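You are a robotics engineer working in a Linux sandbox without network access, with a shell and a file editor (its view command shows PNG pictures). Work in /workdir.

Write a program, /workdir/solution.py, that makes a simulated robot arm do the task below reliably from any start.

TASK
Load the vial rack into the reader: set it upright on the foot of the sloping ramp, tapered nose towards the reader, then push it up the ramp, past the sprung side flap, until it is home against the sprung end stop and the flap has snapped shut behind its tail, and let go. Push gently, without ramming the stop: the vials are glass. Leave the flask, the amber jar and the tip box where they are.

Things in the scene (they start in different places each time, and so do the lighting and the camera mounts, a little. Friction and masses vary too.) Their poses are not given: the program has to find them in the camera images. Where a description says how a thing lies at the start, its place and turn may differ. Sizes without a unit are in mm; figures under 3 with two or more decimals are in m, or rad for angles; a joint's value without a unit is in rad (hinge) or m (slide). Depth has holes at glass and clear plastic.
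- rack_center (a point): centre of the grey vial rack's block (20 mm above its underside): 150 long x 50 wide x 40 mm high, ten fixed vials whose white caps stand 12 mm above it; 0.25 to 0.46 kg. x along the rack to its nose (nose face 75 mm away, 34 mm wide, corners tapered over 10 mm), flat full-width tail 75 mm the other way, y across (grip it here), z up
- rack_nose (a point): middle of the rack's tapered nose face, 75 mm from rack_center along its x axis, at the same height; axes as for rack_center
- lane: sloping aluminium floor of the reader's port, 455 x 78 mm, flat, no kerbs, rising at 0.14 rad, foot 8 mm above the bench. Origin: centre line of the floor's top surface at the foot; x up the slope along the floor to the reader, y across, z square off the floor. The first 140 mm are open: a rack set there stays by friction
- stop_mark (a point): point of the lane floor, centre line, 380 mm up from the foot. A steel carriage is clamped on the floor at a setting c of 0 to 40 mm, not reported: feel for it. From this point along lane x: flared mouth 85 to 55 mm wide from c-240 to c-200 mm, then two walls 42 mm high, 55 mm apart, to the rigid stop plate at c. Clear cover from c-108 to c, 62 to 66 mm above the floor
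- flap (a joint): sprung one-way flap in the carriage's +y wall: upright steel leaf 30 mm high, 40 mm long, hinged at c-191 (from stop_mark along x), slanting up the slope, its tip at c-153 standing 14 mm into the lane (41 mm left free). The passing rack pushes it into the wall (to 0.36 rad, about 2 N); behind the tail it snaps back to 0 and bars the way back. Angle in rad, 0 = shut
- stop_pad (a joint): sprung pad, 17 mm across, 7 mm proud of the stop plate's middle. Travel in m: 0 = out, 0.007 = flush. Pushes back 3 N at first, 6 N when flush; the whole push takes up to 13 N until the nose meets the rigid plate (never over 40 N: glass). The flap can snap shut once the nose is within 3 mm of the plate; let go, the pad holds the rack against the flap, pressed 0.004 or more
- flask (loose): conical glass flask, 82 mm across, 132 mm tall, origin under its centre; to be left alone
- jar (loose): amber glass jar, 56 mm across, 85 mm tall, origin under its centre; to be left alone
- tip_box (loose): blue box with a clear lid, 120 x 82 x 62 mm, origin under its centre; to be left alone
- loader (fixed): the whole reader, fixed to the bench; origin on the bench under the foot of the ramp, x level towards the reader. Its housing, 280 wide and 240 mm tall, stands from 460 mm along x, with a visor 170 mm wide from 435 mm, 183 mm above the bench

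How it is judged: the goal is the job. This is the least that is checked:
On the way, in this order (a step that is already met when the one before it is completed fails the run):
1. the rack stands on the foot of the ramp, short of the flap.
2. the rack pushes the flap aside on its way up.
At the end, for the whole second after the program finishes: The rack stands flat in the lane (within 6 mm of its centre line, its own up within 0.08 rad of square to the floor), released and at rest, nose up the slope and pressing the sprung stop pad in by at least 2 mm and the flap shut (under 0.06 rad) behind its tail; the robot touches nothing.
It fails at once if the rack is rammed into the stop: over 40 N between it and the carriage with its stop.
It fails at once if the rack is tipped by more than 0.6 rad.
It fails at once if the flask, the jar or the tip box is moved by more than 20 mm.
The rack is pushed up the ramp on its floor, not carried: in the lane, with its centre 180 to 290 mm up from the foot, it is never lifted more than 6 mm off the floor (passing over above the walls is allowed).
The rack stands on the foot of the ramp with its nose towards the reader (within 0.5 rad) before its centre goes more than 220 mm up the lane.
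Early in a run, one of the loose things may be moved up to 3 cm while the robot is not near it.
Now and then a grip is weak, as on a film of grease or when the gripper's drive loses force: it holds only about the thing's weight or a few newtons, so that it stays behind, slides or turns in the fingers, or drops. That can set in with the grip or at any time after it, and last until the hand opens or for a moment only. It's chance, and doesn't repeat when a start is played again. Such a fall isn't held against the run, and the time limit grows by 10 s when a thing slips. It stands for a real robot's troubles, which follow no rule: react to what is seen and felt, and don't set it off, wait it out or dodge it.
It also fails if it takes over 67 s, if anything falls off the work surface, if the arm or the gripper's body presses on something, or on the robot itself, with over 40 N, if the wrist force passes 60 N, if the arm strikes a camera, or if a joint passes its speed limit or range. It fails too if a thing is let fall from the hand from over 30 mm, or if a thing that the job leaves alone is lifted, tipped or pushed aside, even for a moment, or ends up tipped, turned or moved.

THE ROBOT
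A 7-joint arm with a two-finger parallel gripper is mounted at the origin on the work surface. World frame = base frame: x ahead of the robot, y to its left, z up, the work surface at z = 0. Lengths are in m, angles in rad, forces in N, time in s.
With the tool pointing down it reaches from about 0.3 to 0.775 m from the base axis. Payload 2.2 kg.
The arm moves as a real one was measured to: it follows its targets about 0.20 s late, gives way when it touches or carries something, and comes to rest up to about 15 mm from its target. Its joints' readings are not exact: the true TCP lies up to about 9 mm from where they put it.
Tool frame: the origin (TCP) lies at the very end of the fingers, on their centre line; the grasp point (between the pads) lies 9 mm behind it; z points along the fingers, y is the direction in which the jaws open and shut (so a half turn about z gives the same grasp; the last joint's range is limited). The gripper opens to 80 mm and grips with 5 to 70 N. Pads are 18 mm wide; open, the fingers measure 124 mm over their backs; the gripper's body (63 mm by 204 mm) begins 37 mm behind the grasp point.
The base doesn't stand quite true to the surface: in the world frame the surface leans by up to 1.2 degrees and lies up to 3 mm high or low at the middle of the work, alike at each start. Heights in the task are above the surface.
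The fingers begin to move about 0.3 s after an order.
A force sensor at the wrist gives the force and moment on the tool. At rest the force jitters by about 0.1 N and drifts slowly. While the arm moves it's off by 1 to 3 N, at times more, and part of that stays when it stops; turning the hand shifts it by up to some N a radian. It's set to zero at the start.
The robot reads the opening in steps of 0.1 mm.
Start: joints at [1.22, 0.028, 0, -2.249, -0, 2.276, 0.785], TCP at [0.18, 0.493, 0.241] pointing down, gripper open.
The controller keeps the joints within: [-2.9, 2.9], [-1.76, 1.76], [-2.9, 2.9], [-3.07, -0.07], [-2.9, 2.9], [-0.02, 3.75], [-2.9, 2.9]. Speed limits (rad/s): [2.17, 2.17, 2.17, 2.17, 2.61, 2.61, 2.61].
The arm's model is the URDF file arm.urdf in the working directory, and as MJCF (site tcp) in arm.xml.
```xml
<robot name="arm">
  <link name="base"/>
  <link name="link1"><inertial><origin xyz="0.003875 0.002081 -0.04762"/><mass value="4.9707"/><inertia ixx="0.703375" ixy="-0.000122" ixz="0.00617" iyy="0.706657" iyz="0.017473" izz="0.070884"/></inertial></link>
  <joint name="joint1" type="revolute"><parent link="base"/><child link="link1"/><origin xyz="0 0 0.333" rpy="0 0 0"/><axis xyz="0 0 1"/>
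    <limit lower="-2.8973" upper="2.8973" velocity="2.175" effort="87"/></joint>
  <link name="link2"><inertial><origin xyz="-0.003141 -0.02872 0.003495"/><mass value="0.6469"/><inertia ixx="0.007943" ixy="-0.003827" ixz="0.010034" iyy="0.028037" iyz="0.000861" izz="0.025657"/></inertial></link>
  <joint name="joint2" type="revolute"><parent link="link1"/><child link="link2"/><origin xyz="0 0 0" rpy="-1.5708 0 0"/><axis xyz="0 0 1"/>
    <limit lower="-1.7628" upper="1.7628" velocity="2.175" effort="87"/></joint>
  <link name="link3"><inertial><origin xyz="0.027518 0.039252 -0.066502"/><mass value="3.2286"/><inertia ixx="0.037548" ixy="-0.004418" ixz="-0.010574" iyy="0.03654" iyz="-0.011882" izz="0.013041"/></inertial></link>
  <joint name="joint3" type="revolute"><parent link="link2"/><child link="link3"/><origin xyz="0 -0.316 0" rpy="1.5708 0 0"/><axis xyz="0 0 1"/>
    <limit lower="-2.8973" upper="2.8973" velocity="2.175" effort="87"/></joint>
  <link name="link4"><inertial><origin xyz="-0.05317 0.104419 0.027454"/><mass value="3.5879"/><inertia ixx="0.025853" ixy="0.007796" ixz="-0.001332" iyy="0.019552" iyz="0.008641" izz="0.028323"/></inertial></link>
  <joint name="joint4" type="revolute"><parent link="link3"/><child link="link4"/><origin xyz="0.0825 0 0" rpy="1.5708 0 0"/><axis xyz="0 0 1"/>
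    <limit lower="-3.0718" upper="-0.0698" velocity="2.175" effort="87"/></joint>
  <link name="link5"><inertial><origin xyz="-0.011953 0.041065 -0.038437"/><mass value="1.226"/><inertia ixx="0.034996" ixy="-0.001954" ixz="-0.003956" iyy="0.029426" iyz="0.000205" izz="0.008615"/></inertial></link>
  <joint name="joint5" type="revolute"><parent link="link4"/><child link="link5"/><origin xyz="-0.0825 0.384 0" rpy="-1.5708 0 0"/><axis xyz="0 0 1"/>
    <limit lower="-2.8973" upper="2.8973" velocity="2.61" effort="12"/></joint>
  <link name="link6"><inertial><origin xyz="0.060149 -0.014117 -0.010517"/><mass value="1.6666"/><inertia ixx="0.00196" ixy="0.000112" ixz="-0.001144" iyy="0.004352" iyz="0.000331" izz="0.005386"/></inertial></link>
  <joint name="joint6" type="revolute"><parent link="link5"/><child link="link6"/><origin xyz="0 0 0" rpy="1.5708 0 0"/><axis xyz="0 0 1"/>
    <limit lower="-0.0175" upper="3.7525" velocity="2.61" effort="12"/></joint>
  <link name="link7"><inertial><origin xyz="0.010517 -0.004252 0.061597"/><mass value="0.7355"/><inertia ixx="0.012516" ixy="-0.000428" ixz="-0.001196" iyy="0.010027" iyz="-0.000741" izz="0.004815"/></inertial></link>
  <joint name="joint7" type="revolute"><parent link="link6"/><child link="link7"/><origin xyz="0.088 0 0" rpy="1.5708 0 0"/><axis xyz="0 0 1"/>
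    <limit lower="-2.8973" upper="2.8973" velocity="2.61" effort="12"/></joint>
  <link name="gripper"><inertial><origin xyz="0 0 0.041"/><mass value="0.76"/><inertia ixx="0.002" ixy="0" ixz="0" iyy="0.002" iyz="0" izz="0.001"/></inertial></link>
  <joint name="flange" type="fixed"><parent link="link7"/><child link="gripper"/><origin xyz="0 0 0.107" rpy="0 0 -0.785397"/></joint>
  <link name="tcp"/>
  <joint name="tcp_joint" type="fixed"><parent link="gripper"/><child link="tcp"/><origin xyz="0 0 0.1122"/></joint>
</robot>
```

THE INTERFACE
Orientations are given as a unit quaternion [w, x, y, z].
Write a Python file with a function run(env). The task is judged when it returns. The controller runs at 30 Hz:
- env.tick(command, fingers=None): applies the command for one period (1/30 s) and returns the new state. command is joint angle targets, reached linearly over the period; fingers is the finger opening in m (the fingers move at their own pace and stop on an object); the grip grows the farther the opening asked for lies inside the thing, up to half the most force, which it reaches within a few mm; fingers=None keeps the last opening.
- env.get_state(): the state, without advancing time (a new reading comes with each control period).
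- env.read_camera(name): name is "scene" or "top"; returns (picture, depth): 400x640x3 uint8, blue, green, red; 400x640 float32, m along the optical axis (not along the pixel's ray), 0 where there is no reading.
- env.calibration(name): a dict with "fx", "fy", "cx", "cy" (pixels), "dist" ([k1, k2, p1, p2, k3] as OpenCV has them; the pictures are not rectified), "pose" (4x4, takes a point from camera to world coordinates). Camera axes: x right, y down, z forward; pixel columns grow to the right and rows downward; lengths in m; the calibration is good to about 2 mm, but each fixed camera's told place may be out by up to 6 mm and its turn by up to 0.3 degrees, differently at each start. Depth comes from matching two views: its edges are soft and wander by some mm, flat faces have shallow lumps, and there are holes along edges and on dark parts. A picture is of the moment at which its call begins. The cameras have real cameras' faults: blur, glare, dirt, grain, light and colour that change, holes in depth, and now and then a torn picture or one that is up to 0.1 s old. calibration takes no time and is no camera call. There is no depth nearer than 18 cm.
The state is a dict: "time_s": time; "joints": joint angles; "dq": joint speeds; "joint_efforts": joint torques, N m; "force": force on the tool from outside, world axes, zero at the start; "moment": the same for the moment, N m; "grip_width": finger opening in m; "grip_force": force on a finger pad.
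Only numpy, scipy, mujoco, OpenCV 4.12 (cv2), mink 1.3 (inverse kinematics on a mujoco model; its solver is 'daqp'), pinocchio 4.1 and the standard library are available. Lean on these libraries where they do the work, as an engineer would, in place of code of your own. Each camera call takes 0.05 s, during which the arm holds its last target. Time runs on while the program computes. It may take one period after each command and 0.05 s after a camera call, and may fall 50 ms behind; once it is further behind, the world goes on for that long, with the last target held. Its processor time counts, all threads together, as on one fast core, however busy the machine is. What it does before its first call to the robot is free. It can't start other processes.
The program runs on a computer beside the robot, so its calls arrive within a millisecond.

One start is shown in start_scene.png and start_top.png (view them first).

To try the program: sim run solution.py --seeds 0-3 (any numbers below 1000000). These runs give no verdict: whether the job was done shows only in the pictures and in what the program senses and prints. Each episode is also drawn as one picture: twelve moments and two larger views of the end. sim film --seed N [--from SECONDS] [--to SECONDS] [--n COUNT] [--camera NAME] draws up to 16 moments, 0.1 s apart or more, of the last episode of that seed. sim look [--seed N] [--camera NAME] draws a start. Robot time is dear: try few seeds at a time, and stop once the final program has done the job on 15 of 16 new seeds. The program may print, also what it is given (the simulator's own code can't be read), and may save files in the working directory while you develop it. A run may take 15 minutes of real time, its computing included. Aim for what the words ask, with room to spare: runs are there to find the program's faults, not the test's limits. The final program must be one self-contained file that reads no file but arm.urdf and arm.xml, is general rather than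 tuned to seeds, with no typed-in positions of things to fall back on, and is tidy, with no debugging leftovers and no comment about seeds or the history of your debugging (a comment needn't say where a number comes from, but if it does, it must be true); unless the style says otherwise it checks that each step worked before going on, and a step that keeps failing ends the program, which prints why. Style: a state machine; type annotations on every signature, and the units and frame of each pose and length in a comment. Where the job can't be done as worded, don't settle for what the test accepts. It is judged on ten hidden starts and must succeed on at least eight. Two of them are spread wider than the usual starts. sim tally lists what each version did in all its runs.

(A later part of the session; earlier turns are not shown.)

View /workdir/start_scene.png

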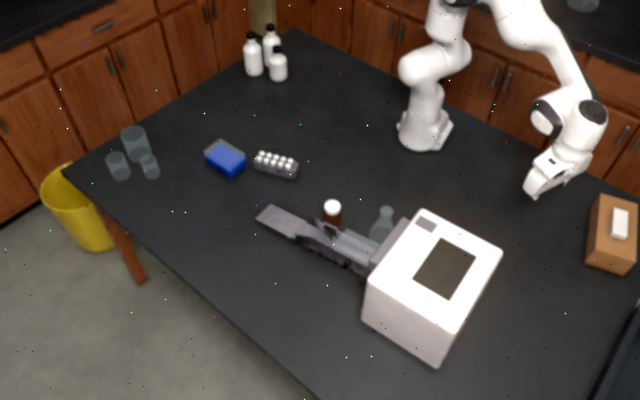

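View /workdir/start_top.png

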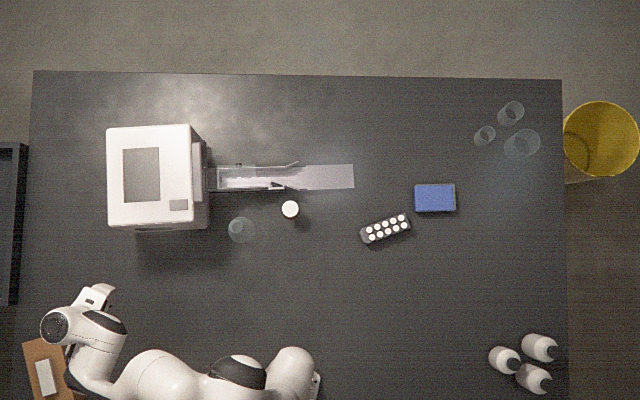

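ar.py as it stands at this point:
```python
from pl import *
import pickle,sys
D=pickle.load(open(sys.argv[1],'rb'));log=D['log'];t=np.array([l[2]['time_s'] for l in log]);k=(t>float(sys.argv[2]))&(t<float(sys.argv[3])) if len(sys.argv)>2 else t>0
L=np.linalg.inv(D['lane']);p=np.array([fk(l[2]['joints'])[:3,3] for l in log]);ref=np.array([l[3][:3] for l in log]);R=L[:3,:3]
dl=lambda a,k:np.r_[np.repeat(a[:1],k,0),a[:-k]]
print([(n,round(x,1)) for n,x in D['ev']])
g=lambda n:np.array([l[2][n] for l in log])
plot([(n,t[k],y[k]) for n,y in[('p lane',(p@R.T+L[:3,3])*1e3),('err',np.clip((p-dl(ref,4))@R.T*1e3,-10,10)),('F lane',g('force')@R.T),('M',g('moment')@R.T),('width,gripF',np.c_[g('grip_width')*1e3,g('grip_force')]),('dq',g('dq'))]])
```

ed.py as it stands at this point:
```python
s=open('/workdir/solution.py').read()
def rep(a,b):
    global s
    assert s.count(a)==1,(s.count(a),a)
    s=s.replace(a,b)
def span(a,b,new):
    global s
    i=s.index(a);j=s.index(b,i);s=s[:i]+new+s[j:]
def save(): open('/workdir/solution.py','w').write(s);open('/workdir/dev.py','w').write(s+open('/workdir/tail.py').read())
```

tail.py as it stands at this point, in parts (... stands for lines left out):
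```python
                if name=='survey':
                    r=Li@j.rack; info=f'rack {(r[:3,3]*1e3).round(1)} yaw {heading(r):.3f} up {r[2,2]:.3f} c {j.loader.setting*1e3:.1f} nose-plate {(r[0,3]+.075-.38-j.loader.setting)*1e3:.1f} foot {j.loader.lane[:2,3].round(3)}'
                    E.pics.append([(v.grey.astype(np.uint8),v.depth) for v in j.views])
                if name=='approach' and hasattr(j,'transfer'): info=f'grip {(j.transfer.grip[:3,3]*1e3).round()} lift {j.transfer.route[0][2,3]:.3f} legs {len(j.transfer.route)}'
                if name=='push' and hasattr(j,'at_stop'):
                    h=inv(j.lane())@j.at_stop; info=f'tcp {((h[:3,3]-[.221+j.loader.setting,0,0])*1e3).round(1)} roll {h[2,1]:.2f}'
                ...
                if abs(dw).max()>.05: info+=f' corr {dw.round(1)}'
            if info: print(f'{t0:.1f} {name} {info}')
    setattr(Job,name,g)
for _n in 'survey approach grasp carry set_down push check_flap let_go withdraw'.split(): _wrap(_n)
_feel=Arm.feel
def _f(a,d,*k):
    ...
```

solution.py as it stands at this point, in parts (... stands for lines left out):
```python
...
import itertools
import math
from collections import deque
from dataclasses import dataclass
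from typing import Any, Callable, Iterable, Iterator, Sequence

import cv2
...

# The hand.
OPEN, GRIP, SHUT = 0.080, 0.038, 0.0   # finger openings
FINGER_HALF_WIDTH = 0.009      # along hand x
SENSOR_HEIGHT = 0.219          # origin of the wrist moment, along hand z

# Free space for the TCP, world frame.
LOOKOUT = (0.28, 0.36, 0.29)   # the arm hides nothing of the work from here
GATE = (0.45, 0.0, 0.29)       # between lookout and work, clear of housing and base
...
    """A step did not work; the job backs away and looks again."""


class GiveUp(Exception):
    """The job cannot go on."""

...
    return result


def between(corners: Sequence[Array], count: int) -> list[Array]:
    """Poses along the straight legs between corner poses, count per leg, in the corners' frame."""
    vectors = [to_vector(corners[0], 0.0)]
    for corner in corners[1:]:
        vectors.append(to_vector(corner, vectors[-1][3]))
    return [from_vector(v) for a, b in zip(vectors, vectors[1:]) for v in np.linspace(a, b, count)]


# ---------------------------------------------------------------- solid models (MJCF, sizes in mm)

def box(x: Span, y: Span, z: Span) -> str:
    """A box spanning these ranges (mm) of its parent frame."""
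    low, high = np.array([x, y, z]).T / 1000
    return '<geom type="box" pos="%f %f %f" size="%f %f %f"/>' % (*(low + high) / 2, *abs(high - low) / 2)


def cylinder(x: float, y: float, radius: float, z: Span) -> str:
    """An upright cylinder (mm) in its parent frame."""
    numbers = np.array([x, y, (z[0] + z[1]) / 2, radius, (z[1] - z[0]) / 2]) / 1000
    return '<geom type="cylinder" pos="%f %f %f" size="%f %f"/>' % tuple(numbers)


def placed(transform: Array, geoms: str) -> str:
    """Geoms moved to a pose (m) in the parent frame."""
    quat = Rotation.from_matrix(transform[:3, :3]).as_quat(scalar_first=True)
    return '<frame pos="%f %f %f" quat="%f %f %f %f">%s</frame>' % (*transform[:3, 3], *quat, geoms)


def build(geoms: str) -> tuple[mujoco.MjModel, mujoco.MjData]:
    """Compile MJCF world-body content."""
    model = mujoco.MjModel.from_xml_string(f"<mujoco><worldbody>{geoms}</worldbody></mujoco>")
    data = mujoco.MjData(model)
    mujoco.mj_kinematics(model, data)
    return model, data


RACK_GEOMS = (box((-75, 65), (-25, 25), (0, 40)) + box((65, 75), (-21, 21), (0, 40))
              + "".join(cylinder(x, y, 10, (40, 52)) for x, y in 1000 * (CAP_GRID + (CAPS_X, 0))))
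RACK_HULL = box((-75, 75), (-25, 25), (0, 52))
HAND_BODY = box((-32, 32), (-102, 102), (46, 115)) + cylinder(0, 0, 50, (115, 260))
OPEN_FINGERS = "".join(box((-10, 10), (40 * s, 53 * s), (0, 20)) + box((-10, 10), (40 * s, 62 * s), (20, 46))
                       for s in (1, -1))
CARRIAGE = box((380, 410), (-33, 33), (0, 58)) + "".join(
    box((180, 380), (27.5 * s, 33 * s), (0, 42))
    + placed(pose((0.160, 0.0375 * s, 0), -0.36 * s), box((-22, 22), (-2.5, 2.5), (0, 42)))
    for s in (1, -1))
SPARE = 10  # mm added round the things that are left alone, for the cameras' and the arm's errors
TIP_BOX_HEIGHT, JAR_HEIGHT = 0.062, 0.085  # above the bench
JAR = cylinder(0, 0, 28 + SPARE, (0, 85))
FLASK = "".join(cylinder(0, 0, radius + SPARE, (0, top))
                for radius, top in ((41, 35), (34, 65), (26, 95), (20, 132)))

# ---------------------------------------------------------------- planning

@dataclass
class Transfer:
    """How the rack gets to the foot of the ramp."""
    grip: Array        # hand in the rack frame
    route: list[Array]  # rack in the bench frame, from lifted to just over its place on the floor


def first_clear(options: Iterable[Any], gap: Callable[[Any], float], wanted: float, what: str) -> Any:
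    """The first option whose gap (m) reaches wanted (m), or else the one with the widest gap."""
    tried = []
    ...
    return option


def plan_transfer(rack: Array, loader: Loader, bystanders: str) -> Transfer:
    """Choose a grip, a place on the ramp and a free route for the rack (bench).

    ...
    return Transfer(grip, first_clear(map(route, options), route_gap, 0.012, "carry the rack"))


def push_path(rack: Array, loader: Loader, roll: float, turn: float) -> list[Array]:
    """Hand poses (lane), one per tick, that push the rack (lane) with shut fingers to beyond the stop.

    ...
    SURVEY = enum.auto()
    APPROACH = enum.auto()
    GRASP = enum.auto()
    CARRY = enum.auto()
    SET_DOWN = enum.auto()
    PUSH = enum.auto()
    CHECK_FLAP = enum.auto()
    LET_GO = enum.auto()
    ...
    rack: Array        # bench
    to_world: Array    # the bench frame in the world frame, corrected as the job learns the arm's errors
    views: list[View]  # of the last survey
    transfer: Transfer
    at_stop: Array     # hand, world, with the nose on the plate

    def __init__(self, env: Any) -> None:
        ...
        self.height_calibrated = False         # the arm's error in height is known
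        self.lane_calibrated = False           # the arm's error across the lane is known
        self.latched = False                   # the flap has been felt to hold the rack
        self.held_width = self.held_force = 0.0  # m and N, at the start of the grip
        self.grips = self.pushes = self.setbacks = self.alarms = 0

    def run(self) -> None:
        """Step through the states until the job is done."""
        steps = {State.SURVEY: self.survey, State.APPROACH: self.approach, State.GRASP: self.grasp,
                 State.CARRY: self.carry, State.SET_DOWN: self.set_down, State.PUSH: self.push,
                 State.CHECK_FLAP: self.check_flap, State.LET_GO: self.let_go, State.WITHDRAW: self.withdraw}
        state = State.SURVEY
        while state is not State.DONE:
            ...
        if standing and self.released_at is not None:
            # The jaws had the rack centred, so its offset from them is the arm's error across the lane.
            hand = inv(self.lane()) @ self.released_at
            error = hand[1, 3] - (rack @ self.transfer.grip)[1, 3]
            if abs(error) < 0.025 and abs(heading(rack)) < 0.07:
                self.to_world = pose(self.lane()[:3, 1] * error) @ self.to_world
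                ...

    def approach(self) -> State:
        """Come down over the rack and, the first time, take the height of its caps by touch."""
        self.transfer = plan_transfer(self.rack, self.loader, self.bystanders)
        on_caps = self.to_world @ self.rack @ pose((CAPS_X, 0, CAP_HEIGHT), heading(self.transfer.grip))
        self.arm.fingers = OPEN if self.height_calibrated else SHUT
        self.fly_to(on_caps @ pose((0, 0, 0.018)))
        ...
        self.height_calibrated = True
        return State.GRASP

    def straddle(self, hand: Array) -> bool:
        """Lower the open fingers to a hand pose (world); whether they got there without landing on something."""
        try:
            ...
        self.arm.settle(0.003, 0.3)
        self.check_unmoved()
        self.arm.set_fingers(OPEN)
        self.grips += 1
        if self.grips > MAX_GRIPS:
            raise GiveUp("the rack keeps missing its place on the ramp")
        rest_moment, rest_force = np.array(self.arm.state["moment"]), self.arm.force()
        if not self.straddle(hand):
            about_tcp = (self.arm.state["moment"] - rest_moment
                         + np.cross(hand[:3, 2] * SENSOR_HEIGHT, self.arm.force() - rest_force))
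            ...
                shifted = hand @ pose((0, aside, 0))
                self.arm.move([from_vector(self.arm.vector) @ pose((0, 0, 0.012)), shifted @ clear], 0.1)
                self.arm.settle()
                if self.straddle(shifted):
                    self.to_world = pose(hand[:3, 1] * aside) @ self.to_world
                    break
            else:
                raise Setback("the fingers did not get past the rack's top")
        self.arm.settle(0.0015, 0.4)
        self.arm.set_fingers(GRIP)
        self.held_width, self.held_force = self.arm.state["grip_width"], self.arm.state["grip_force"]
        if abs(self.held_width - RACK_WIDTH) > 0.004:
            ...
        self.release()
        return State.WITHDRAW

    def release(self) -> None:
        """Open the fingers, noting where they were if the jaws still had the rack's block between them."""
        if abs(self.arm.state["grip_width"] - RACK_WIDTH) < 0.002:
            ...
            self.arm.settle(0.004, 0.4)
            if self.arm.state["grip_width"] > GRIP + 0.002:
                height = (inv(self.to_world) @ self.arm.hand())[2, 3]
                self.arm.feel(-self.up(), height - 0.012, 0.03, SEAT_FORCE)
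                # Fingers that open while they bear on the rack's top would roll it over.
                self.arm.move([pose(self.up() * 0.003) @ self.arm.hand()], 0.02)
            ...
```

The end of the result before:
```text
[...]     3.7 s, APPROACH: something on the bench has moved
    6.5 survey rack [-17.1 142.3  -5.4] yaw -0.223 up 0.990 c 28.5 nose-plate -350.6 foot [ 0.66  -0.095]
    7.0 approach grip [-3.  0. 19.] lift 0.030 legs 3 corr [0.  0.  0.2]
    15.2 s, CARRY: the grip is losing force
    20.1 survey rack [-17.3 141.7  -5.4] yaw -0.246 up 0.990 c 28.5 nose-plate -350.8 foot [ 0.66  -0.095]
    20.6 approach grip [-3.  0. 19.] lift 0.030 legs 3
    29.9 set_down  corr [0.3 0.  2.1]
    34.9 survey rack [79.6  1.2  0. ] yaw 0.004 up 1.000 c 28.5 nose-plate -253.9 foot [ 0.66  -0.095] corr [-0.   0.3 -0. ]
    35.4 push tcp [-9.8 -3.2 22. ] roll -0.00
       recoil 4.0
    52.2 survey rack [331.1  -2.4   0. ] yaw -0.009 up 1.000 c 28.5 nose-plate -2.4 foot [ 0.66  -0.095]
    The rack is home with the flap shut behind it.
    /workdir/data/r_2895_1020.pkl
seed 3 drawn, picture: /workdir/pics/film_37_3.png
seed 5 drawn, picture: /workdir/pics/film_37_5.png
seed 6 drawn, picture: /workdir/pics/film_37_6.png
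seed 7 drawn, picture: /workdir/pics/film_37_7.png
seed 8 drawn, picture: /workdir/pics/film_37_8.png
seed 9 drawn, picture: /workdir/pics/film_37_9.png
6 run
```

```bash
cd /workdir; python ar.py data/r_2785_973.pkl 8 26; cp m.png m2.png;  python ar.py data/r_2895_1020.pkl 13.5 18
```

View /workdir/m2.png

View /workdir/m.png

View /workdir/pics/film_37_7.png

```text
[('survey', 0.0), ('approach', 0.7), ('grasp', 5.8), ('carry', 9.1), ('let_go', 9.7), ('withdraw', 11.9), ('survey', 14.9), ('approach', 15.4), ('grasp', 18.1), ('carry', 21.2), ('let_go', 21.3), ('withdraw', 23.2), ('survey', 26.1), ('approach', 26.6), ('grasp', 29.2), ('carry', 32.4), ('set_down', 36.2), ('withdraw', 38.4), ('survey', 41.4), ('push', 41.9), ('check_flap', 53.2), ('withdraw', 55.6), ('survey', 58.4)]
[('survey', 0.0), ('approach', 0.6), ('let_go', 3.9), ('withdraw', 3.9), ('survey', 6.5), ('approach', 7.0), ('grasp', 11.6), ('carry', 14.8), ('let_go', 15.2), ('withdraw', 17.4), ('survey', 20.1), ('approach', 20.6), ('grasp', 23.1), ('carry', 26.3), ('set_down', 29.9), ('withdraw', 31.9), ('survey', 34.9), ('push', 35.4), ('check_flap', 46.9), ('withdraw', 49.3), ('survey', 52.2)]
```

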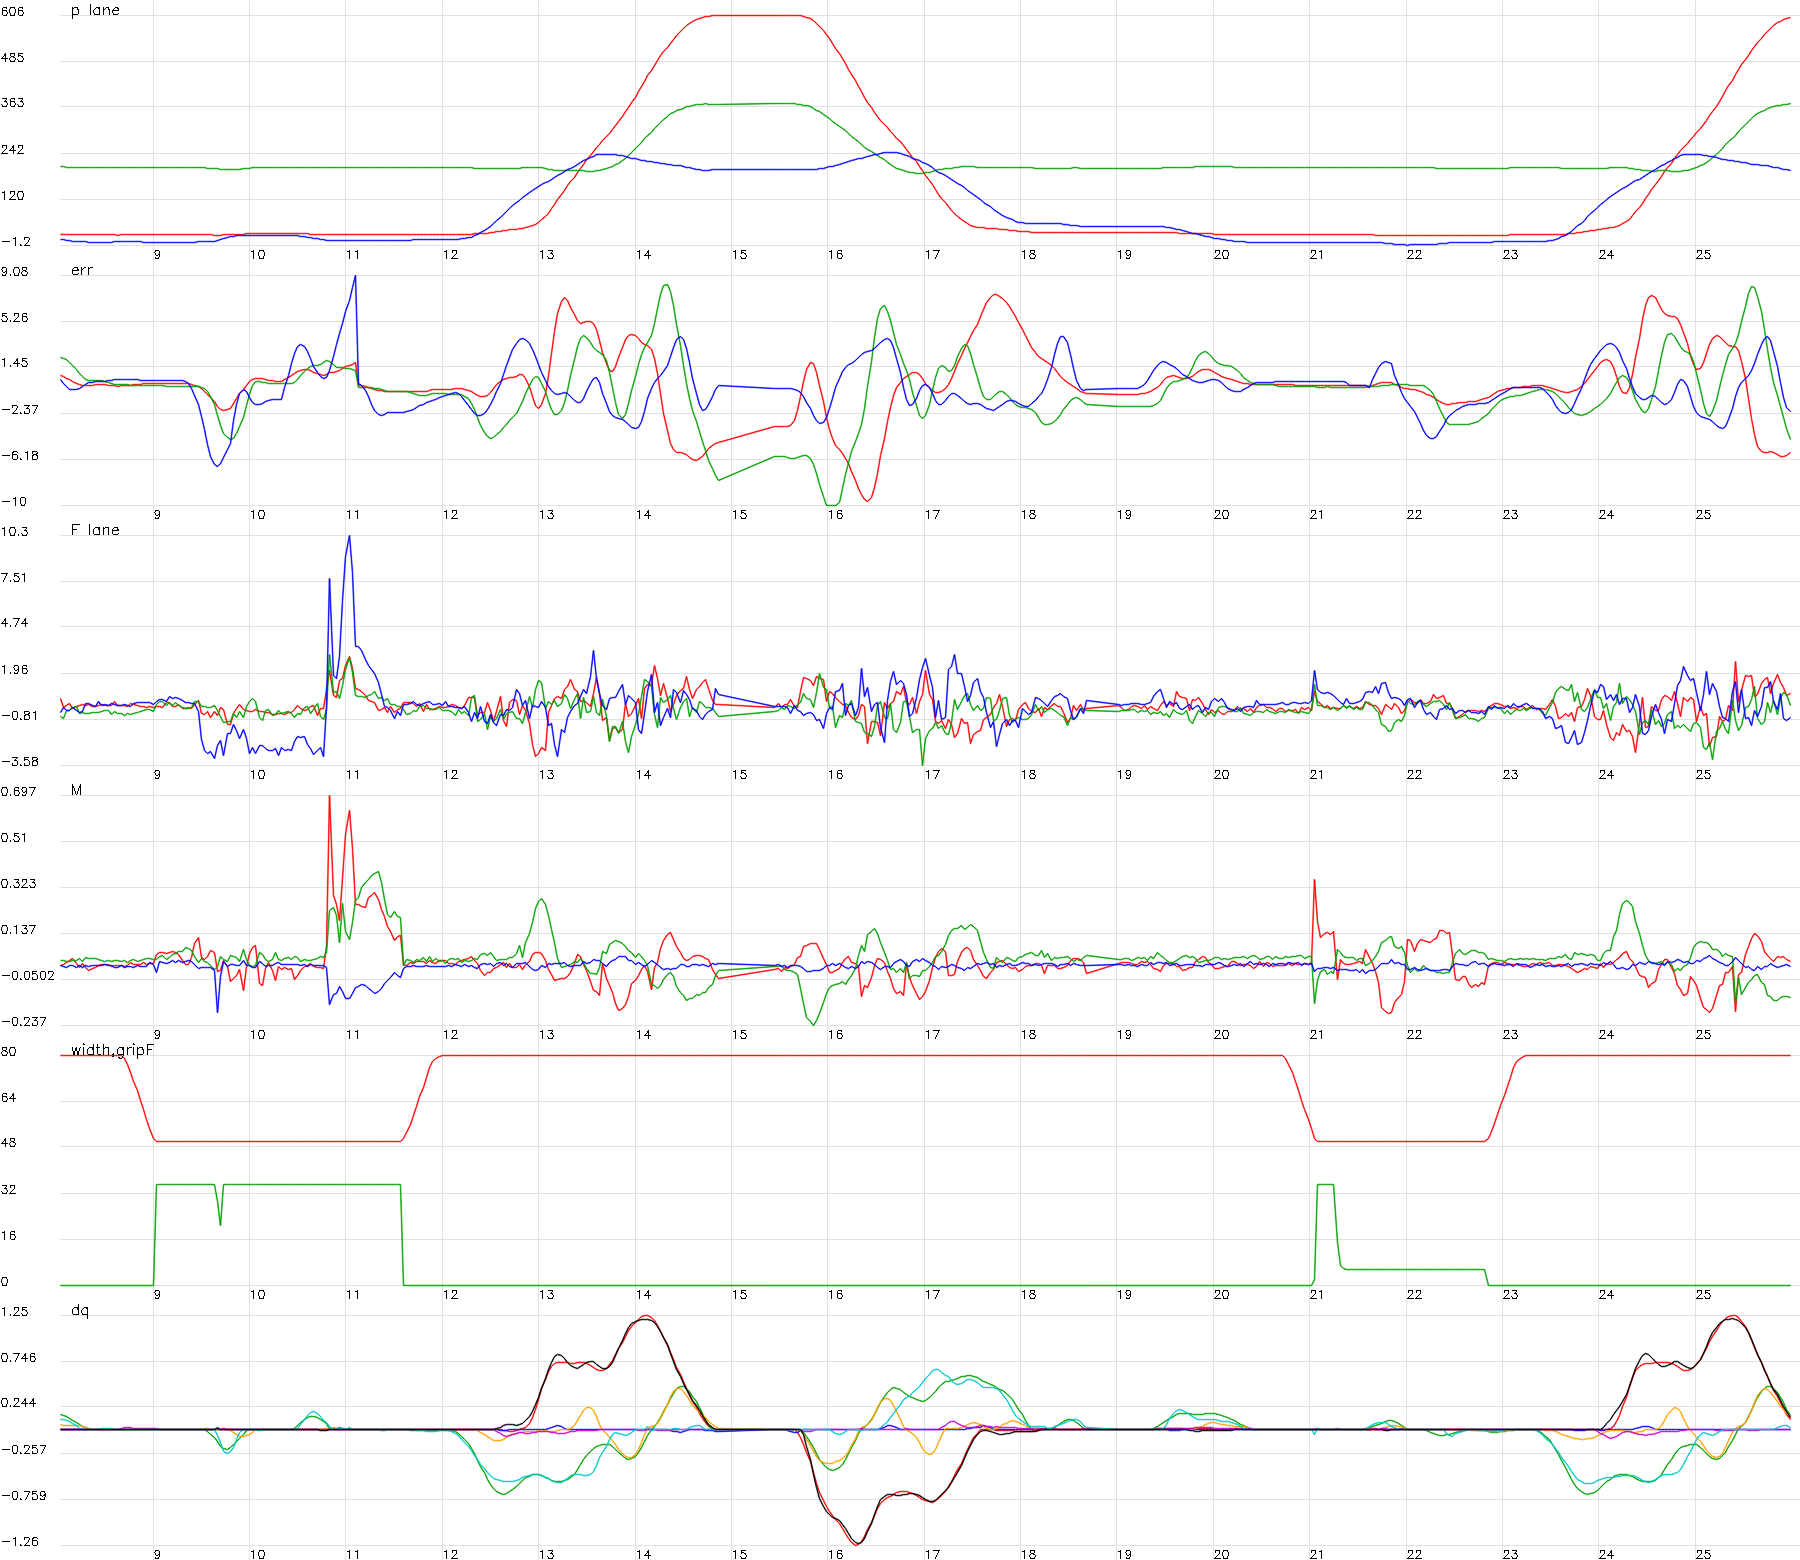

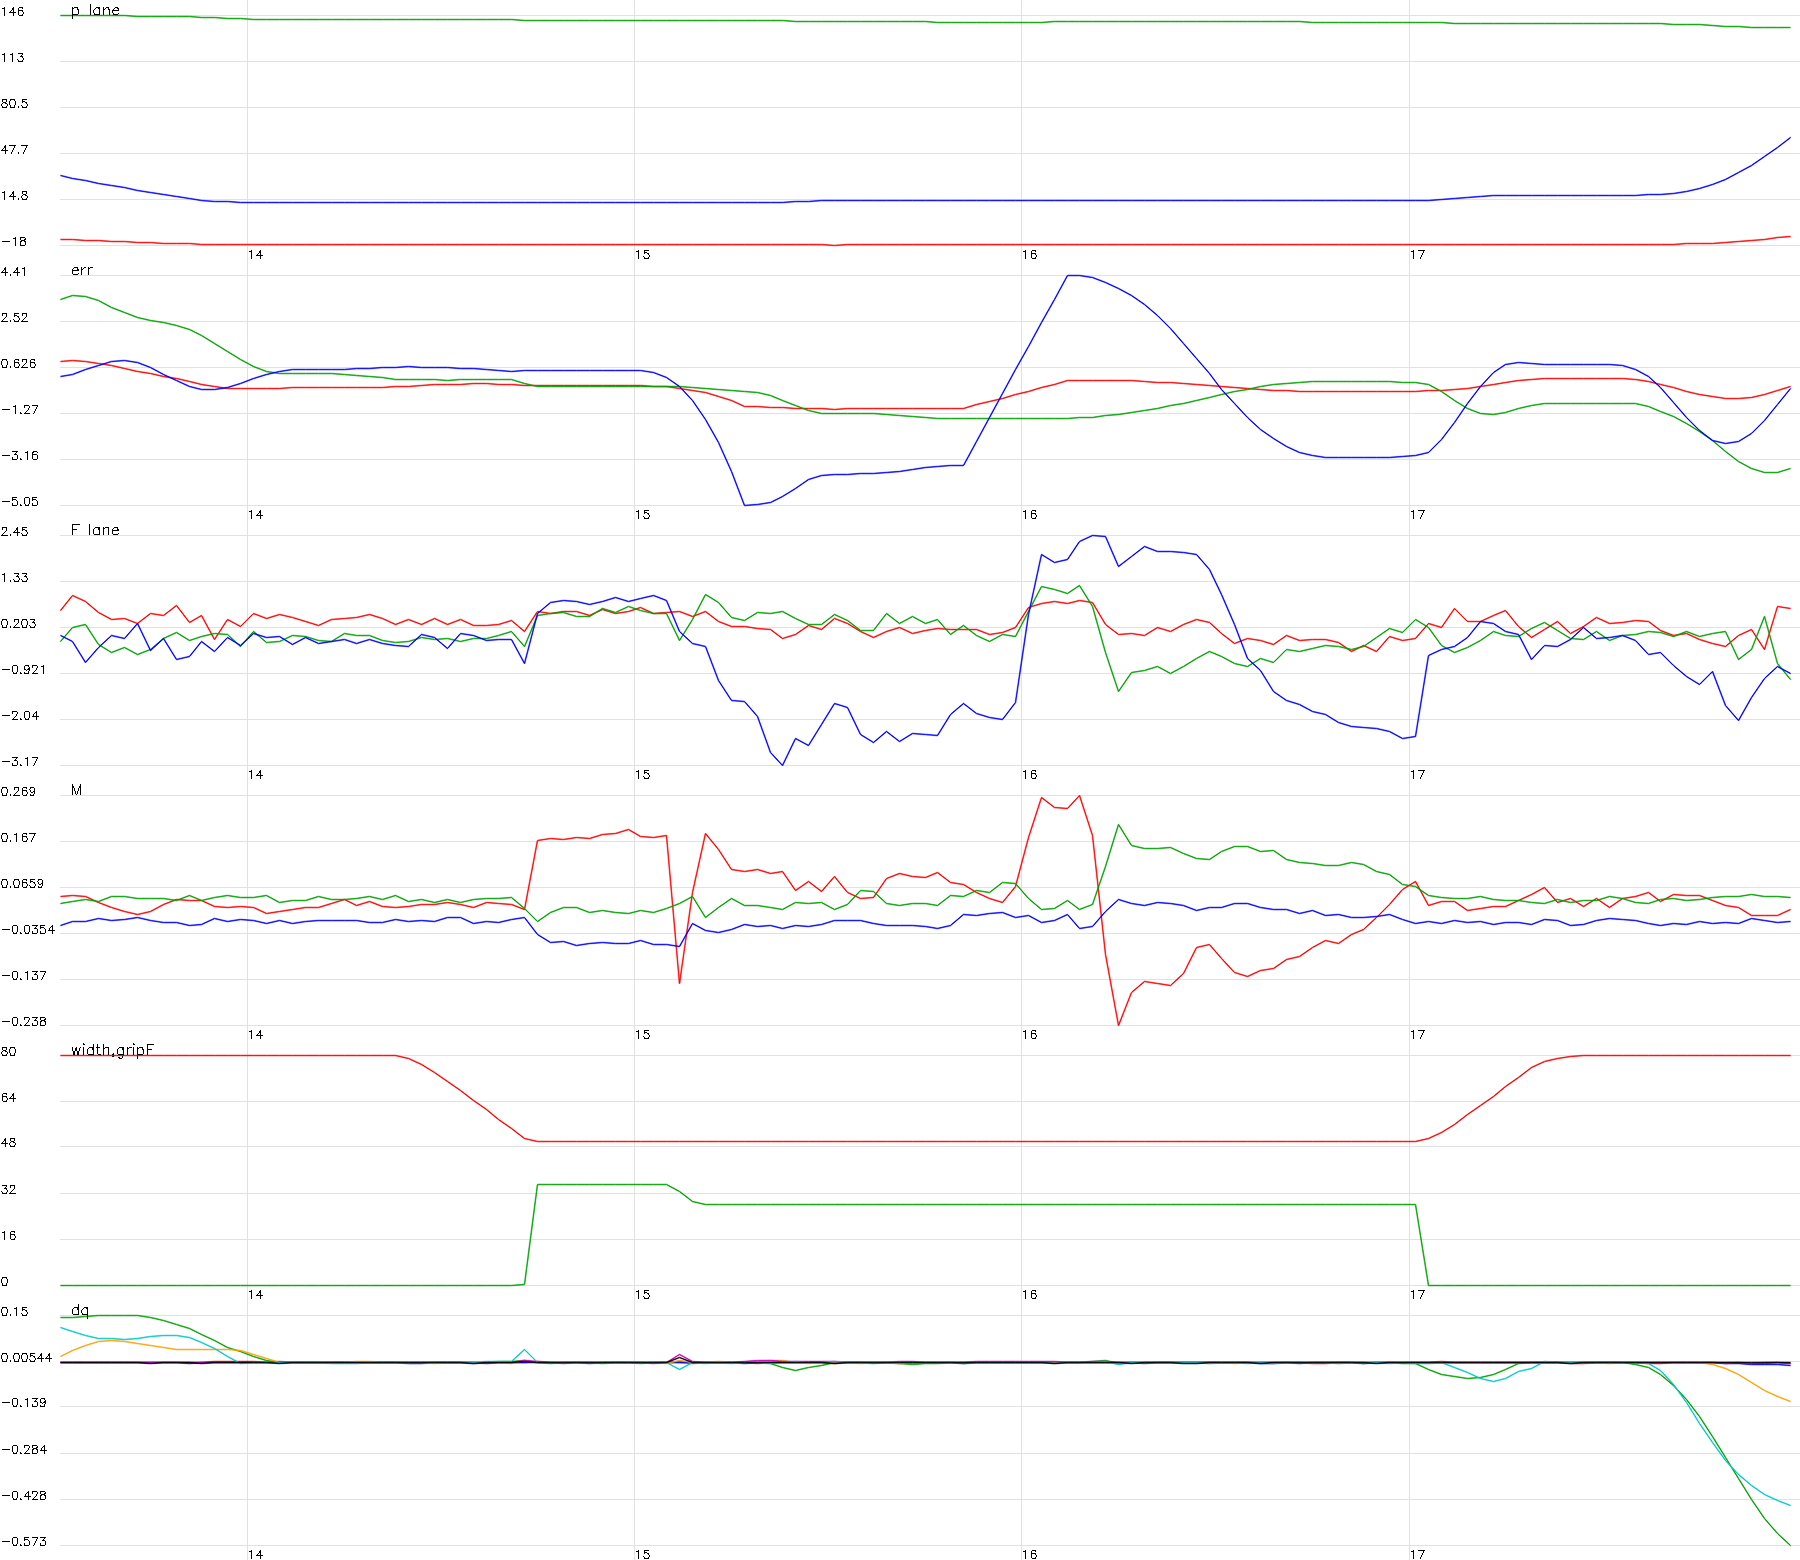

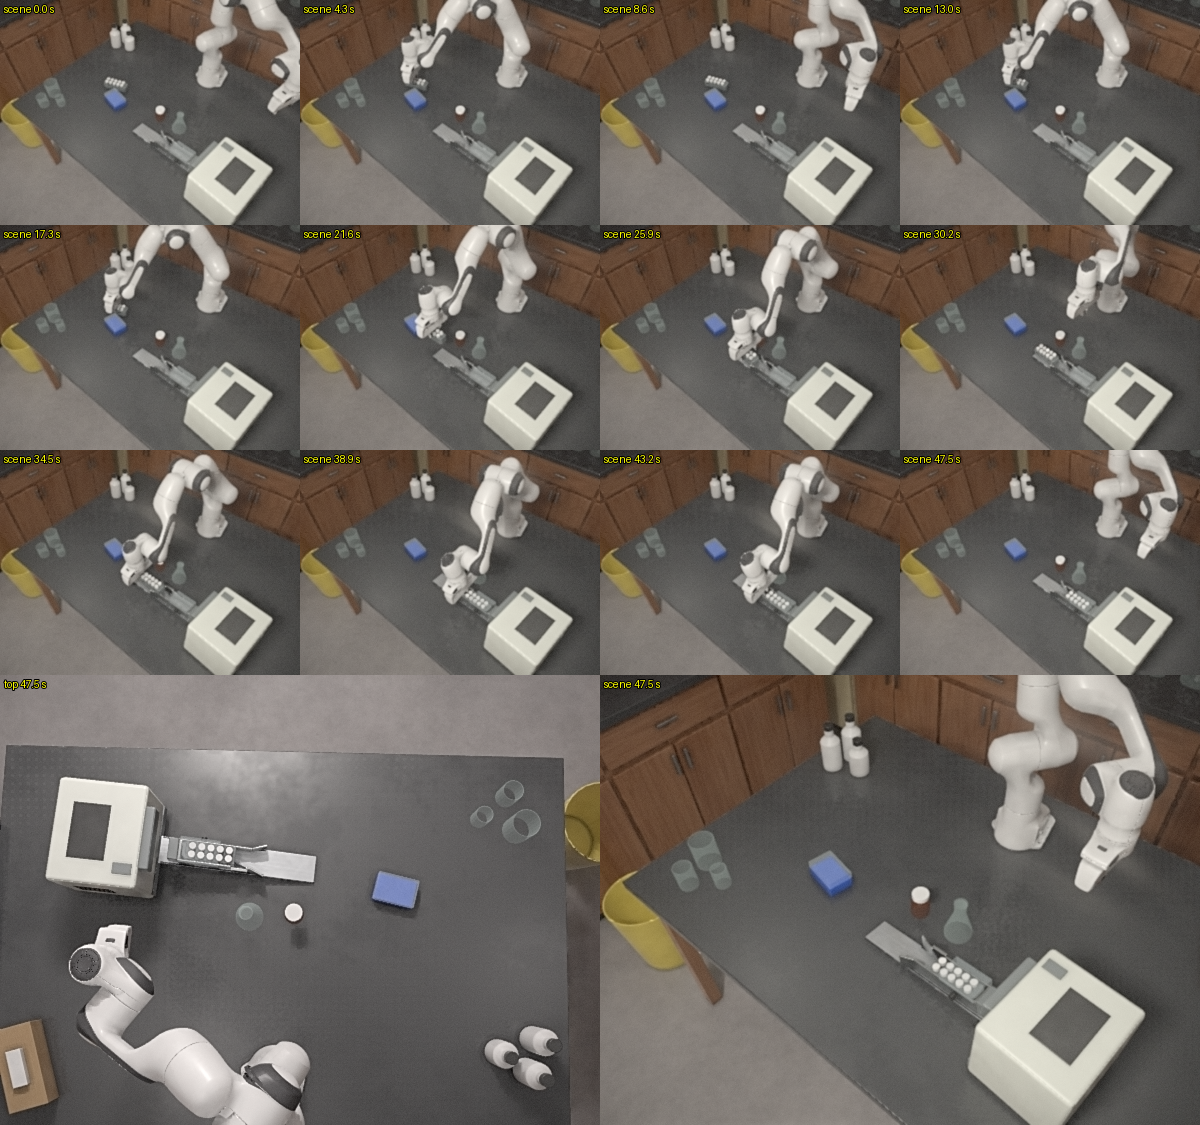

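```bash
cd /workdir; python - <<'E'
from ed import rep,span,save
span("def between(","# ---------------------------------------------------------------- solid","")
span("@dataclass","def first_clear","")
rep("from dataclasses import dataclass\n","")
span("def plan_transfer","def push_path",'''def between(corners: Sequence[Array], count: int) -> list[Array]:
    """Hand poses along the arm's legs between corner poses (bench), count per leg."""
    vectors = [Arm.as_vector(corner) for corner in corners]
    return [from_vector(v) for a, b in zip(vectors, vectors[1:]) for v in np.linspace(a, b, count)]


def plan_grip(rack: Array, loader: Loader, bystanders: str) -> tuple[Array, Array]:
    """For the rack (bench), a grip (hand in the rack frame) and a place on the ramp's foot (bench)."""
    turn = min((0.0, math.pi),
               key=lambda yaw: max(Arm.wrist_turn(at @ pose(yaw=yaw)) for at in (rack, loader.lane)))

    def gap(option: tuple[Array, Array]) -> float:
        grip, place = option
        return min(clearance(bystanders, OPEN_HAND, [rack @ grip, place @ grip]),
                   clearance(loader.geoms, OPEN_HAND, [rack @ grip]) + 0.003)

    # In m, best first: the TCP along rack x, the rack's centre along lane x, the TCP along rack z.
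    choices = itertools.product((-0.003, 0.015, -0.020, 0.030, -0.035),
                                (0.078, 0.078 + loader.setting / 2, 0.066), (0.019, 0.024, 0.028))
    options = ((pose((along, 0, height), turn), loader.lane @ pose((x, 0, 0))) for along, x, height in choices)
    return first_clear(options, gap, 0.006, "grip the rack")


def plan_route(rack: Array, grip: Array, place: Array, loader: Loader, bystanders: str) -> list[Array]:
    """Hand poses (bench) that lift the rack (bench), held by grip (rack), to just over its place (bench).

    Routes that are low and enter the lane from behind come first: a rack dropped there is least
    likely to fall over.
    """
    over_place = place @ pose((0, 0, SET_DOWN_HEIGHT))

    def route(lift: float, y: float, x: float) -> list[Array]:
        entry = [over_place @ pose((x, side, 0)) for side in ((y, 0) if y else (0,))]
        level = [raised(at, max(lift, rack[2, 3] + 0.02)) for at in (rack, *entry)]
        return [at @ grip for at in (*level, over_place)]

    def gap(corners: list[Array]) -> float:
        hands = between(corners[:2], 20) + between(corners[1:], 6)
        return min(clearance(bystanders + loader.geoms, placed(inv(grip), RACK_HULL), hands),
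                   clearance(bystanders, HAND_BODY, hands[:-6]))

    # In m, best first: the underside above the bench, and a corner (lane y, x) counted from the place.
    side = math.copysign(1, (inv(loader.lane) @ rack)[1, 3])
    choices = itertools.product((0.030, 0.040, 0.060, 0.085, 0.110, 0.155),
                                (0, 0.07 * side, 0.14 * side), (-0.07, -0.035, 0, -0.11))
    return first_clear(itertools.starmap(route, choices), gap, 0.012, "carry the rack")


''')
rep('''OPEN_FINGERS = "".join(box((-10, 10), (40 * s, 53 * s), (0, 20)) + box((-10, 10), (40 * s, 62 * s), (20, 46))
                       for s in (1, -1))''','''OPEN_HAND = HAND_BODY + "".join(
    box((-10, 10), (40 * s, 53 * s), (0, 20)) + box((-10, 10), (40 * s, 62 * s), (20, 46)) for s in (1, -1))''')
rep("FINGER_HALF_WIDTH = ","FIRM_GRIP = 30.0               # N on a pad; a sound grip gives 35\nFINGER_HALF_WIDTH = ")
rep("\nTICK = ","SET_DOWN_HEIGHT = 0.016        # of the rack above the lane floor, where the carry ends\n\nTICK = ")
rep("# Free space for the TCP, world frame.","# Where the hand travels. Points are of the TCP in the world frame.")
rep("= 5, 3, 8","= 6, 3, 8")
rep('''class GiveUp(''','''class WeakGrip(Exception):
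    """The grip is losing force, but the rack is still between the fingers."""


class GiveUp(''')
rep("    CARRY = enum.auto()\n","    CARRY = enum.auto()\n    REGRIP = enum.auto()\n")
rep("    transfer: Transfer\n","    grip: Array        # hand in the rack frame\n    place: Array       # the rack's place on the ramp, bench\n    route: list[Array]  # hand, bench\n")
rep('''                 State.CARRY: self.carry, State.SET_DOWN: self.set_down, State.PUSH: self.push,
                 State.CHECK_FLAP: self.check_flap, State.LET_GO: self.let_go, State.WITHDRAW: self.withdraw}''','''                 State.CARRY: self.carry, State.REGRIP: self.regrip, State.SET_DOWN: self.set_down,
                 State.PUSH: self.push, State.CHECK_FLAP: self.check_flap, State.LET_GO: self.let_go,
                 State.WITHDRAW: self.withdraw}''')
rep('''        self.held_width = self.held_force = 0.0  # m and N, at the start of the grip
''','''        self.held_width = 0.0                  # m, opening at the start of the grip
''')
rep('''        self.transfer = plan_transfer(self.rack, self.loader, self.bystanders)
''','''        self.grip, self.place = plan_grip(self.rack, self.loader, self.bystanders)
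        self.route = plan_route(self.rack, self.grip, self.place, self.loader, self.bystanders)
''')
span("    def straddle","    def grasp",'''    def lower(self, hand: Array, speed: float = 0.06, watch: Callable[[], None] | None = None) -> bool:
        """Lower the hand (m/s) to a pose (world); whether it got there without landing on something."""
        try:
            self.arm.move([hand], speed, limit=2 * TOUCH_FORCE, watch=watch)
        except Setback:
            return False
        return True

''')
rep('''        self.grips += 1
        if self.grips > MAX_GRIPS:
            raise GiveUp("the rack keeps missing its place on the ramp")
''','')
span("        self.arm.settle(0.0015, 0.4)\n","    def release",'''        return self.close_fingers()

    def close_fingers(self) -> State:
        """Grip the rack, and check by the opening that the fingers are on its sides."""
        self.grips += 1
        if self.grips > MAX_GRIPS:
            raise GiveUp(f"{MAX_GRIPS} grips did not get the rack to its place on the ramp")
        self.arm.settle(0.0015, 0.3)
        self.arm.set_fingers(GRIP)
        self.held_width = self.arm.state["grip_width"]
        if abs(self.held_width - RACK_WIDTH) > 0.004:
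            raise Setback(f"the fingers closed to {1000 * self.held_width:.1f} mm, not on the rack's sides")
        return State.CARRY

    def check_held(self) -> None:
        """A setback if the fingers have closed in, as they do when the block slides out of them."""
        if self.arm.state["grip_width"] < self.held_width - 0.0025:
            raise Setback("the rack slipped out of the grip")

    def bench_below(self) -> Array:
        """The pose (bench) that the held rack would have if stood on the bench where it is."""
        rack = inv(self.to_world) @ from_vector(self.arm.vector) @ inv(self.grip)
        return pose((*rack[:2, 3], 0), heading(rack))

    def watch_grip(self) -> None:
        """As check_held, and raise WeakGrip if the grip loses force where there is bare bench to stop on."""
        self.check_held()
        if self.arm.state["grip_force"] < FIRM_GRIP:
            below = self.bench_below()
            if clearance(self.bystanders + self.loader.geoms, RACK_HULL + placed(self.grip, OPEN_HAND), [below]) > 0:
                raise WeakGrip

    def carry(self) -> State:
        """Lift the rack and bring it low over the bench to the ramp, watching the grip."""
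        lifted, *onwards = (self.to_world @ hand for hand in self.route)
        try:
            self.arm.move([lifted], 0.08, watch=self.watch_grip)
            self.arm.settle(0.004, 0.2)
            self.arm.move(onwards, 0.25, watch=self.watch_grip)
        except WeakGrip:
            print(f"{self.arm.state['time_s']:.1f} s, CARRY: the grip is losing force")
            return State.REGRIP
        self.arm.settle(0.0015)
        self.check_held()
        return State.SET_DOWN

    def regrip(self) -> State:
        """Stand the rack on the bench below before it drops, and take hold of it afresh."""
        self.rack = self.bench_below()
        hand = self.to_world @ self.rack @ self.grip
        self.lower(hand, 0.1, self.check_held)  # ends early if the rack has slid down in the fingers
        self.check_held()
        self.arm.set_fingers(RACK_WIDTH + 0.015)
        self.route = plan_route(self.rack, self.grip, self.place, self.loader, self.bystanders)
        if not self.lower(hand):
            raise Setback("the fingers did not get down beside the rack")
        return self.close_fingers()

    def set_down(self) -> State:
        """Lower the rack until the floor carries it, and open the fingers."""
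        lane = self.lane()
        touch = self.arm.feel(-lane[:3, 2], SET_DOWN_HEIGHT + 0.013, 0.018, SEAT_FORCE)
        self.arm.pause(0.1)
        self.check_held()
        if self.arm.state["grip_force"] > FIRM_GRIP:  # a weak grip slides on without much force
            if touch is None:
                raise Setback("the ramp was not felt under the rack")
            height_error = (inv(lane) @ touch)[2, 3] - self.grip[2, 3]
            if abs(height_error) < 0.004:  # any more means that the rack shifted in the fingers
                self.to_world = pose(self.up() * height_error) @ self.to_world
        self.release()
        return State.WITHDRAW

''')
import ed
ed.s=ed.s.replace("self.straddle(","self.lower(").replace("self.transfer.grip","self.grip")
rep("height - 0.012, 0.03","height - self.grip[2, 3] + 0.008, 0.03")
t=open('tail.py').read().replace("hasattr(j,'transfer')","hasattr(j,'route')").replace("j.transfer.grip[:3,3]*1e3).round()}","j.grip[:3,3]*1e3).round()} turn {heading(j.grip):.0f}").replace("j.transfer.route[0][2,3]","j.route[0][2,3]-j.grip[2,3]").replace("j.transfer.route","j.route").replace("carry set_down","carry regrip set_down")
open('tail.py','w').write(t)
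save()
E
sim run dev.py --seeds 10-17
```

```text
seed 10: ran (38.69 s, 0.53 s of it while the program computed)
  peaks (forces smoothed over 0.04 s; joint_speed as a share of its limit): {'wrist_N': 19.75, 'joint_speed': 0.6}
  printed:
    0.1 survey rack [-67.  221.4   1.8] yaw -0.082 up 0.990 c 21.3 nose-plate -393.4 foot [ 0.608 -0.294] corr [ 0.5 -3.2 -6.3]
    0.7 approach grip [-3.  0. 19.] turn 0 lift 0.085 legs 3 corr [0.4 0.  2.9]
    14.6 set_down  corr [0.3 0.  2.6]
    19.7 survey rack [81.1  4.7  0. ] yaw 0.003 up 1.000 c 21.3 nose-plate -245.2 foot [ 0.608 -0.294] corr [ 0. -3.  0.]
    20.2 push tcp [-14.2  -3.5  21.9] roll -0.00
       recoil 4.2
    36.8 survey rack [323.3  -2.9   0. ] yaw -0.008 up 1.000 c 21.3 nose-plate -3.0 foot [ 0.608 -0.294]
    The rack is home with the flap shut behind it.
    /workdir/data/r_2711_1040.pkl
seed 11: ran (44.93 s, 0.41 s of it while the program computed)
  peaks (forces smoothed over 0.04 s; joint_speed as a share of its limit): {'wrist_N': 17.89, 'joint_speed': 0.61}
  printed:
    0.1 survey rack [-115.5   99.9    8.2] yaw 0.767 up 0.990 c 5.9 nose-plate -426.4 foot [ 0.534 -0.284] corr [-4.9 -4.8 -4.3]
    0.7 approach grip [-3.  0. 19.] turn 3 lift 0.030 legs 4
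    4.3 s, APPROACH: something on the bench has moved
    7.5 survey rack [-91.6 111.7   4.8] yaw 0.762 up 0.990 c 5.9 nose-plate -402.5 foot [ 0.534 -0.284]
    8.1 approach grip [-3.  0. 19.] turn 3 lift 0.030 legs 4 corr [0.2 0.  1.4]
    20.0 set_down  corr [0.2 0.  1.5]
    25.1 survey rack [77.6  6.2  0. ] yaw -0.006 up 1.000 c 5.9 nose-plate -233.3 foot [ 0.534 -0.284] corr [ 0.  -4.6  0. ]
    25.6 push tcp [-2.  -3.3 21.5] roll -0.00
       recoil 4.0
    43.1 survey rack [308.3  -0.7   0. ] yaw -0.014 up 1.000 c 5.9 nose-plate -2.6 foot [ 0.534 -0.284]
    The rack is home with the flap shut behind it.
    /workdir/data/r_2860_958.pkl
seed 12: ran (43.47 s, 0.48 s of it while the program computed)
  peaks (forces smoothed over 0.04 s; joint_speed as a share of its limit): {'wrist_N': 19.47, 'joint_speed': 0.6}
  printed:
    0.1 survey rack [-117.3  158.1    9. ] yaw 0.425 up 0.990 c 16.0 nose-plate -438.3 foot [ 0.63  -0.168] corr [-5.2 -1.6 -9. ]
    0.8 approach grip [-3.  0. 19.] turn 0 lift 0.030 legs 3
    4.2 s, APPROACH: something on the bench has moved
    7.2 survey rack [-109.5  171.9    8. ] yaw 0.427 up 0.990 c 16.0 nose-plate -430.5 foot [ 0.63  -0.168]
    7.8 approach grip [-3.  0. 19.] turn 0 lift 0.030 legs 3 corr [0.5 0.  3.8]
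    19.3 set_down  corr [0.2 0.  1.9]
    24.3 survey rack [81.2  1.5  0. ] yaw -0.019 up 1.000 c 16.0 nose-plate -239.8 foot [ 0.63  -0.168] corr [ 0.  -0.6  0. ]
    24.8 push tcp [-9.7 -1.8 21.6] roll 0.10
       recoil 4.1
    41.6 survey rack [318.8  -2.5  -0. ] yaw -0.001 up 1.000 c 16.0 nose-plate -2.2 foot [ 0.63  -0.168]
    The rack is home with the flap shut behind it.
    /workdir/data/r_2832_832.pkl
seed 13: ran (50.43 s, 0.67 s of it while the program computed)
  peaks (forces smoothed over 0.04 s; joint_speed as a share of its limit): {'wrist_N': 18.68, 'joint_speed': 0.59}
  printed:
    0.1 survey rack [-151.    64.2   13.4] yaw 0.629 up 0.990 c 3.6 nose-plate -459.6 foot [ 0.543 -0.096] corr [-4.4  4.1 -3.6]
    0.7 approach grip [30.  0. 28.] turn 0 lift 0.030 legs 3
    4.4 s, APPROACH: something on the bench has moved
    7.3 survey rack [-178.1   68.5   17.3] yaw 0.629 up 0.990 c 3.6 nose-plate -486.7 foot [ 0.543 -0.096]
    7.9 approach grip [30.  0. 28.] turn 0 lift 0.030 legs 3 corr [-0.3 -0.  -2. ]
    13.8 s, GRASP: something on the bench has moved
    16.8 survey rack [-174.4   76.    16.8] yaw 0.620 up 0.990 c 3.6 nose-plate -483.0 foot [ 0.543 -0.096]
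    17.3 approach grip [30.  0. 28.] turn 0 lift 0.030 legs 3
    27.2 set_down  corr [0.2 0.  1.7]
    31.9 survey rack [82.   0.7  0. ] yaw -0.066 up 1.000 c 3.6 nose-plate -226.6 foot [ 0.543 -0.096] corr [-0.   1.4 -0. ]
    32.5 push tcp [-10.   -0.6  21.6] roll 0.20
       recoil 4.0
    48.6 survey rack [306.1  -3.1   0. ] yaw -0.001 up 1.000 c 3.6 nose-plate -2.5 foot [ 0.543 -0.096]
    The rack is home with the flap shut behind it.
    /workdir/data/r_2987_865.pkl
seed 14: ran (42.78 s, 0.27 s of it while the program computed)
  peaks (forces smoothed over 0.04 s; joint_speed as a share of its limit): {'wrist_N': 19.32, 'joint_speed': 0.59}
  printed:
    0.0 survey rack [-65.7 205.4   1.7] yaw 0.192 up 0.990 c 27.5 nose-plate -398.2 foot [ 0.648 -0.124] corr [-0.5 -0.4 -7. ]
    0.6 approach grip [-3.  0. 19.] turn 0 lift 0.030 legs 3
    4.0 s, APPROACH: something on the bench has moved
    6.9 survey rack [-73.3 185.2   2.7] yaw 0.190 up 0.990 c 27.5 nose-plate -405.9 foot [ 0.648 -0.124]
    7.5 approach grip [-3.  0. 19.] turn 0 lift 0.030 legs 3 corr [0.3 0.  2.5]
    19.0 set_down  corr [0.3 0.  2.1]
    24.0 survey rack [80.7  0.7  0. ] yaw -0.015 up 1.000 c 27.5 nose-plate -251.9 foot [ 0.648 -0.124] corr [-0.   0.2 -0. ]
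    24.5 push tcp [-13.5  -3.7  21.9] roll -0.00
       recoil 4.0
    40.9 survey rack [328.9  -2.9  -0. ] yaw -0.006 up 1.000 c 27.5 nose-plate -3.6 foot [ 0.648 -0.124]
    The rack is home with the flap shut behind it.
    /workdir/data/r_3041_817.pkl
seed 15: ran (36.43 s, 0.29 s of it while the program computed)
  peaks (forces smoothed over 0.04 s; joint_speed as a share of its limit): {'wrist_N': 19.54, 'joint_speed': 0.59}
  printed:
    0.0 survey rack [-59.6 113.1   0.8] yaw 0.486 up 0.990 c 25.5 nose-plate -390.2 foot [ 0.597 -0.141] corr [ 0.3  1.9 -8.5]
    0.7 approach grip [-3.  0. 19.] turn 0 lift 0.030 legs 3 corr [0.6 0.  5. ]
    12.2 set_down  corr [0.3 0.  2.1]
    17.2 survey rack [78.8  6.7  0. ] yaw -0.012 up 1.000 c 25.5 nose-plate -251.8 foot [ 0.597 -0.141] corr [ 0.  -6.1  0. ]
    17.7 push tcp [-10.3  -3.2  21.9] roll -0.00
       recoil 4.0
    34.6 survey rack [326.8  -3.   -0. ] yaw -0.004 up 1.000 c 25.5 nose-plate -3.7 foot [ 0.597 -0.141]
    The rack is home with the flap shut behind it.
    /workdir/data/r_3044_1087.pkl
seed 16: ran (46.45 s, 0.47 s of it while the program computed)
  peaks (forces smoothed over 0.04 s; joint_speed as a share of its limit): {'wrist_N': 19.91, 'joint_speed': 0.6}
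  printed:
    0.1 survey rack [-105.6  214.6    6.9] yaw -0.229 up 0.990 c 26.3 nose-plate -436.8 foot [ 0.647 -0.228] corr [  4.9  -3.8 -10.6]
    0.8 approach grip [-3.  0. 19.] turn 0 lift 0.030 legs 4
    4.3 s, APPROACH: something on the bench has moved
    7.4 survey rack [-123.1  220.7    9.3] yaw -0.229 up 0.990 c 26.3 nose-plate -454.3 foot [ 0.647 -0.228]
    7.9 approach grip [-3.  0. 19.] turn 0 lift 0.030 legs 4 corr [0.7 0.1 5.3]
    15.8 s, CARRY: the grip is losing force
    21.8 set_down  corr [0.2 0.  1.2]
    27.0 survey rack [79.7  4.3 -0. ] yaw -0.014 up 1.000 c 26.3 nose-plate -251.6 foot [ 0.647 -0.228] corr [ 0.  -2.8  0. ]
    27.5 push tcp [-6.7 -3.3 21.4] roll -0.00
       recoil 4.2
    44.6 survey rack [327.7  -1.9  -0. ] yaw -0.001 up 1.000 c 26.3 nose-plate -3.6 foot [ 0.647 -0.228]
    The rack is home with the flap shut behind it.
    /workdir/data/r_2619_966.pkl
seed 17: ran (57.61 s, 0.79 s of it while the program computed)
  peaks (forces smoothed over 0.04 s; joint_speed as a share of its limit): {'wrist_N': 22.33, 'joint_speed': 0.6}
  printed:
    0.0 survey rack [-120.   120.5    8.7] yaw 0.474 up 0.990 c 9.2 nose-plate -434.2 foot [ 0.594 -0.086] corr [-3.1 -8.9 -2.8]
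    0.6 approach grip [30.  0. 28.] turn 0 lift 0.110 legs 3 corr [-0.1 -0.  -0.5]
    7.1 s, GRASP: something on the bench has moved
    9.9 survey rack [-114.6  127.     7.9] yaw 0.452 up 0.990 c 9.2 nose-plate -428.8 foot [ 0.594 -0.086]
    10.4 approach grip [30.  0. 28.] turn 0 lift 0.110 legs 3
    22.3 set_down  corr [0.3 0.  2.1]
    27.0 survey rack [79.3  4.1 -0. ] yaw -0.031 up 1.000 c 9.2 nose-plate -234.9 foot [ 0.594 -0.086] corr [ 0.  -3.8  0. ]
    27.5 push tcp [-9.5  0.7 22. ] roll 0.30
       recoil 9.6
    40.9 s, CHECK_FLAP: the rack came back 9.6 mm, so the flap is not shut
    43.9 survey rack [310.9  -2.9  -0. ] yaw -0.002 up 1.000 c 9.2 nose-plate -3.3 foot [ 0.594 -0.086]
    44.5 push tcp [-9.  -3.7 22.2] roll -0.00
       recoil 4.0
    55.8 survey rack [310.8  -3.   -0. ] yaw -0.002 up 1.000 c 9.2 nose-plate -3.4 foot [ 0.594 -0.086]
    The rack is home with the flap shut behind it.
    /workdir/data/r_2789_683.pkl
seed 10 drawn, picture: /workdir/pics/film_45_10.png
seed 11 drawn, picture: /workdir/pics/film_45_11.png
seed 12 drawn, picture: /workdir/pics/film_45_12.png
seed 13 drawn, picture: /workdir/pics/film_45_13.png
seed 14 drawn, picture: /workdir/pics/film_45_14.png
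seed 15 drawn, picture: /workdir/pics/film_45_15.png
seed 16 drawn, picture: /workdir/pics/film_45_16.png
seed 17 drawn, picture: /workdir/pics/film_45_17.png
8 run
```

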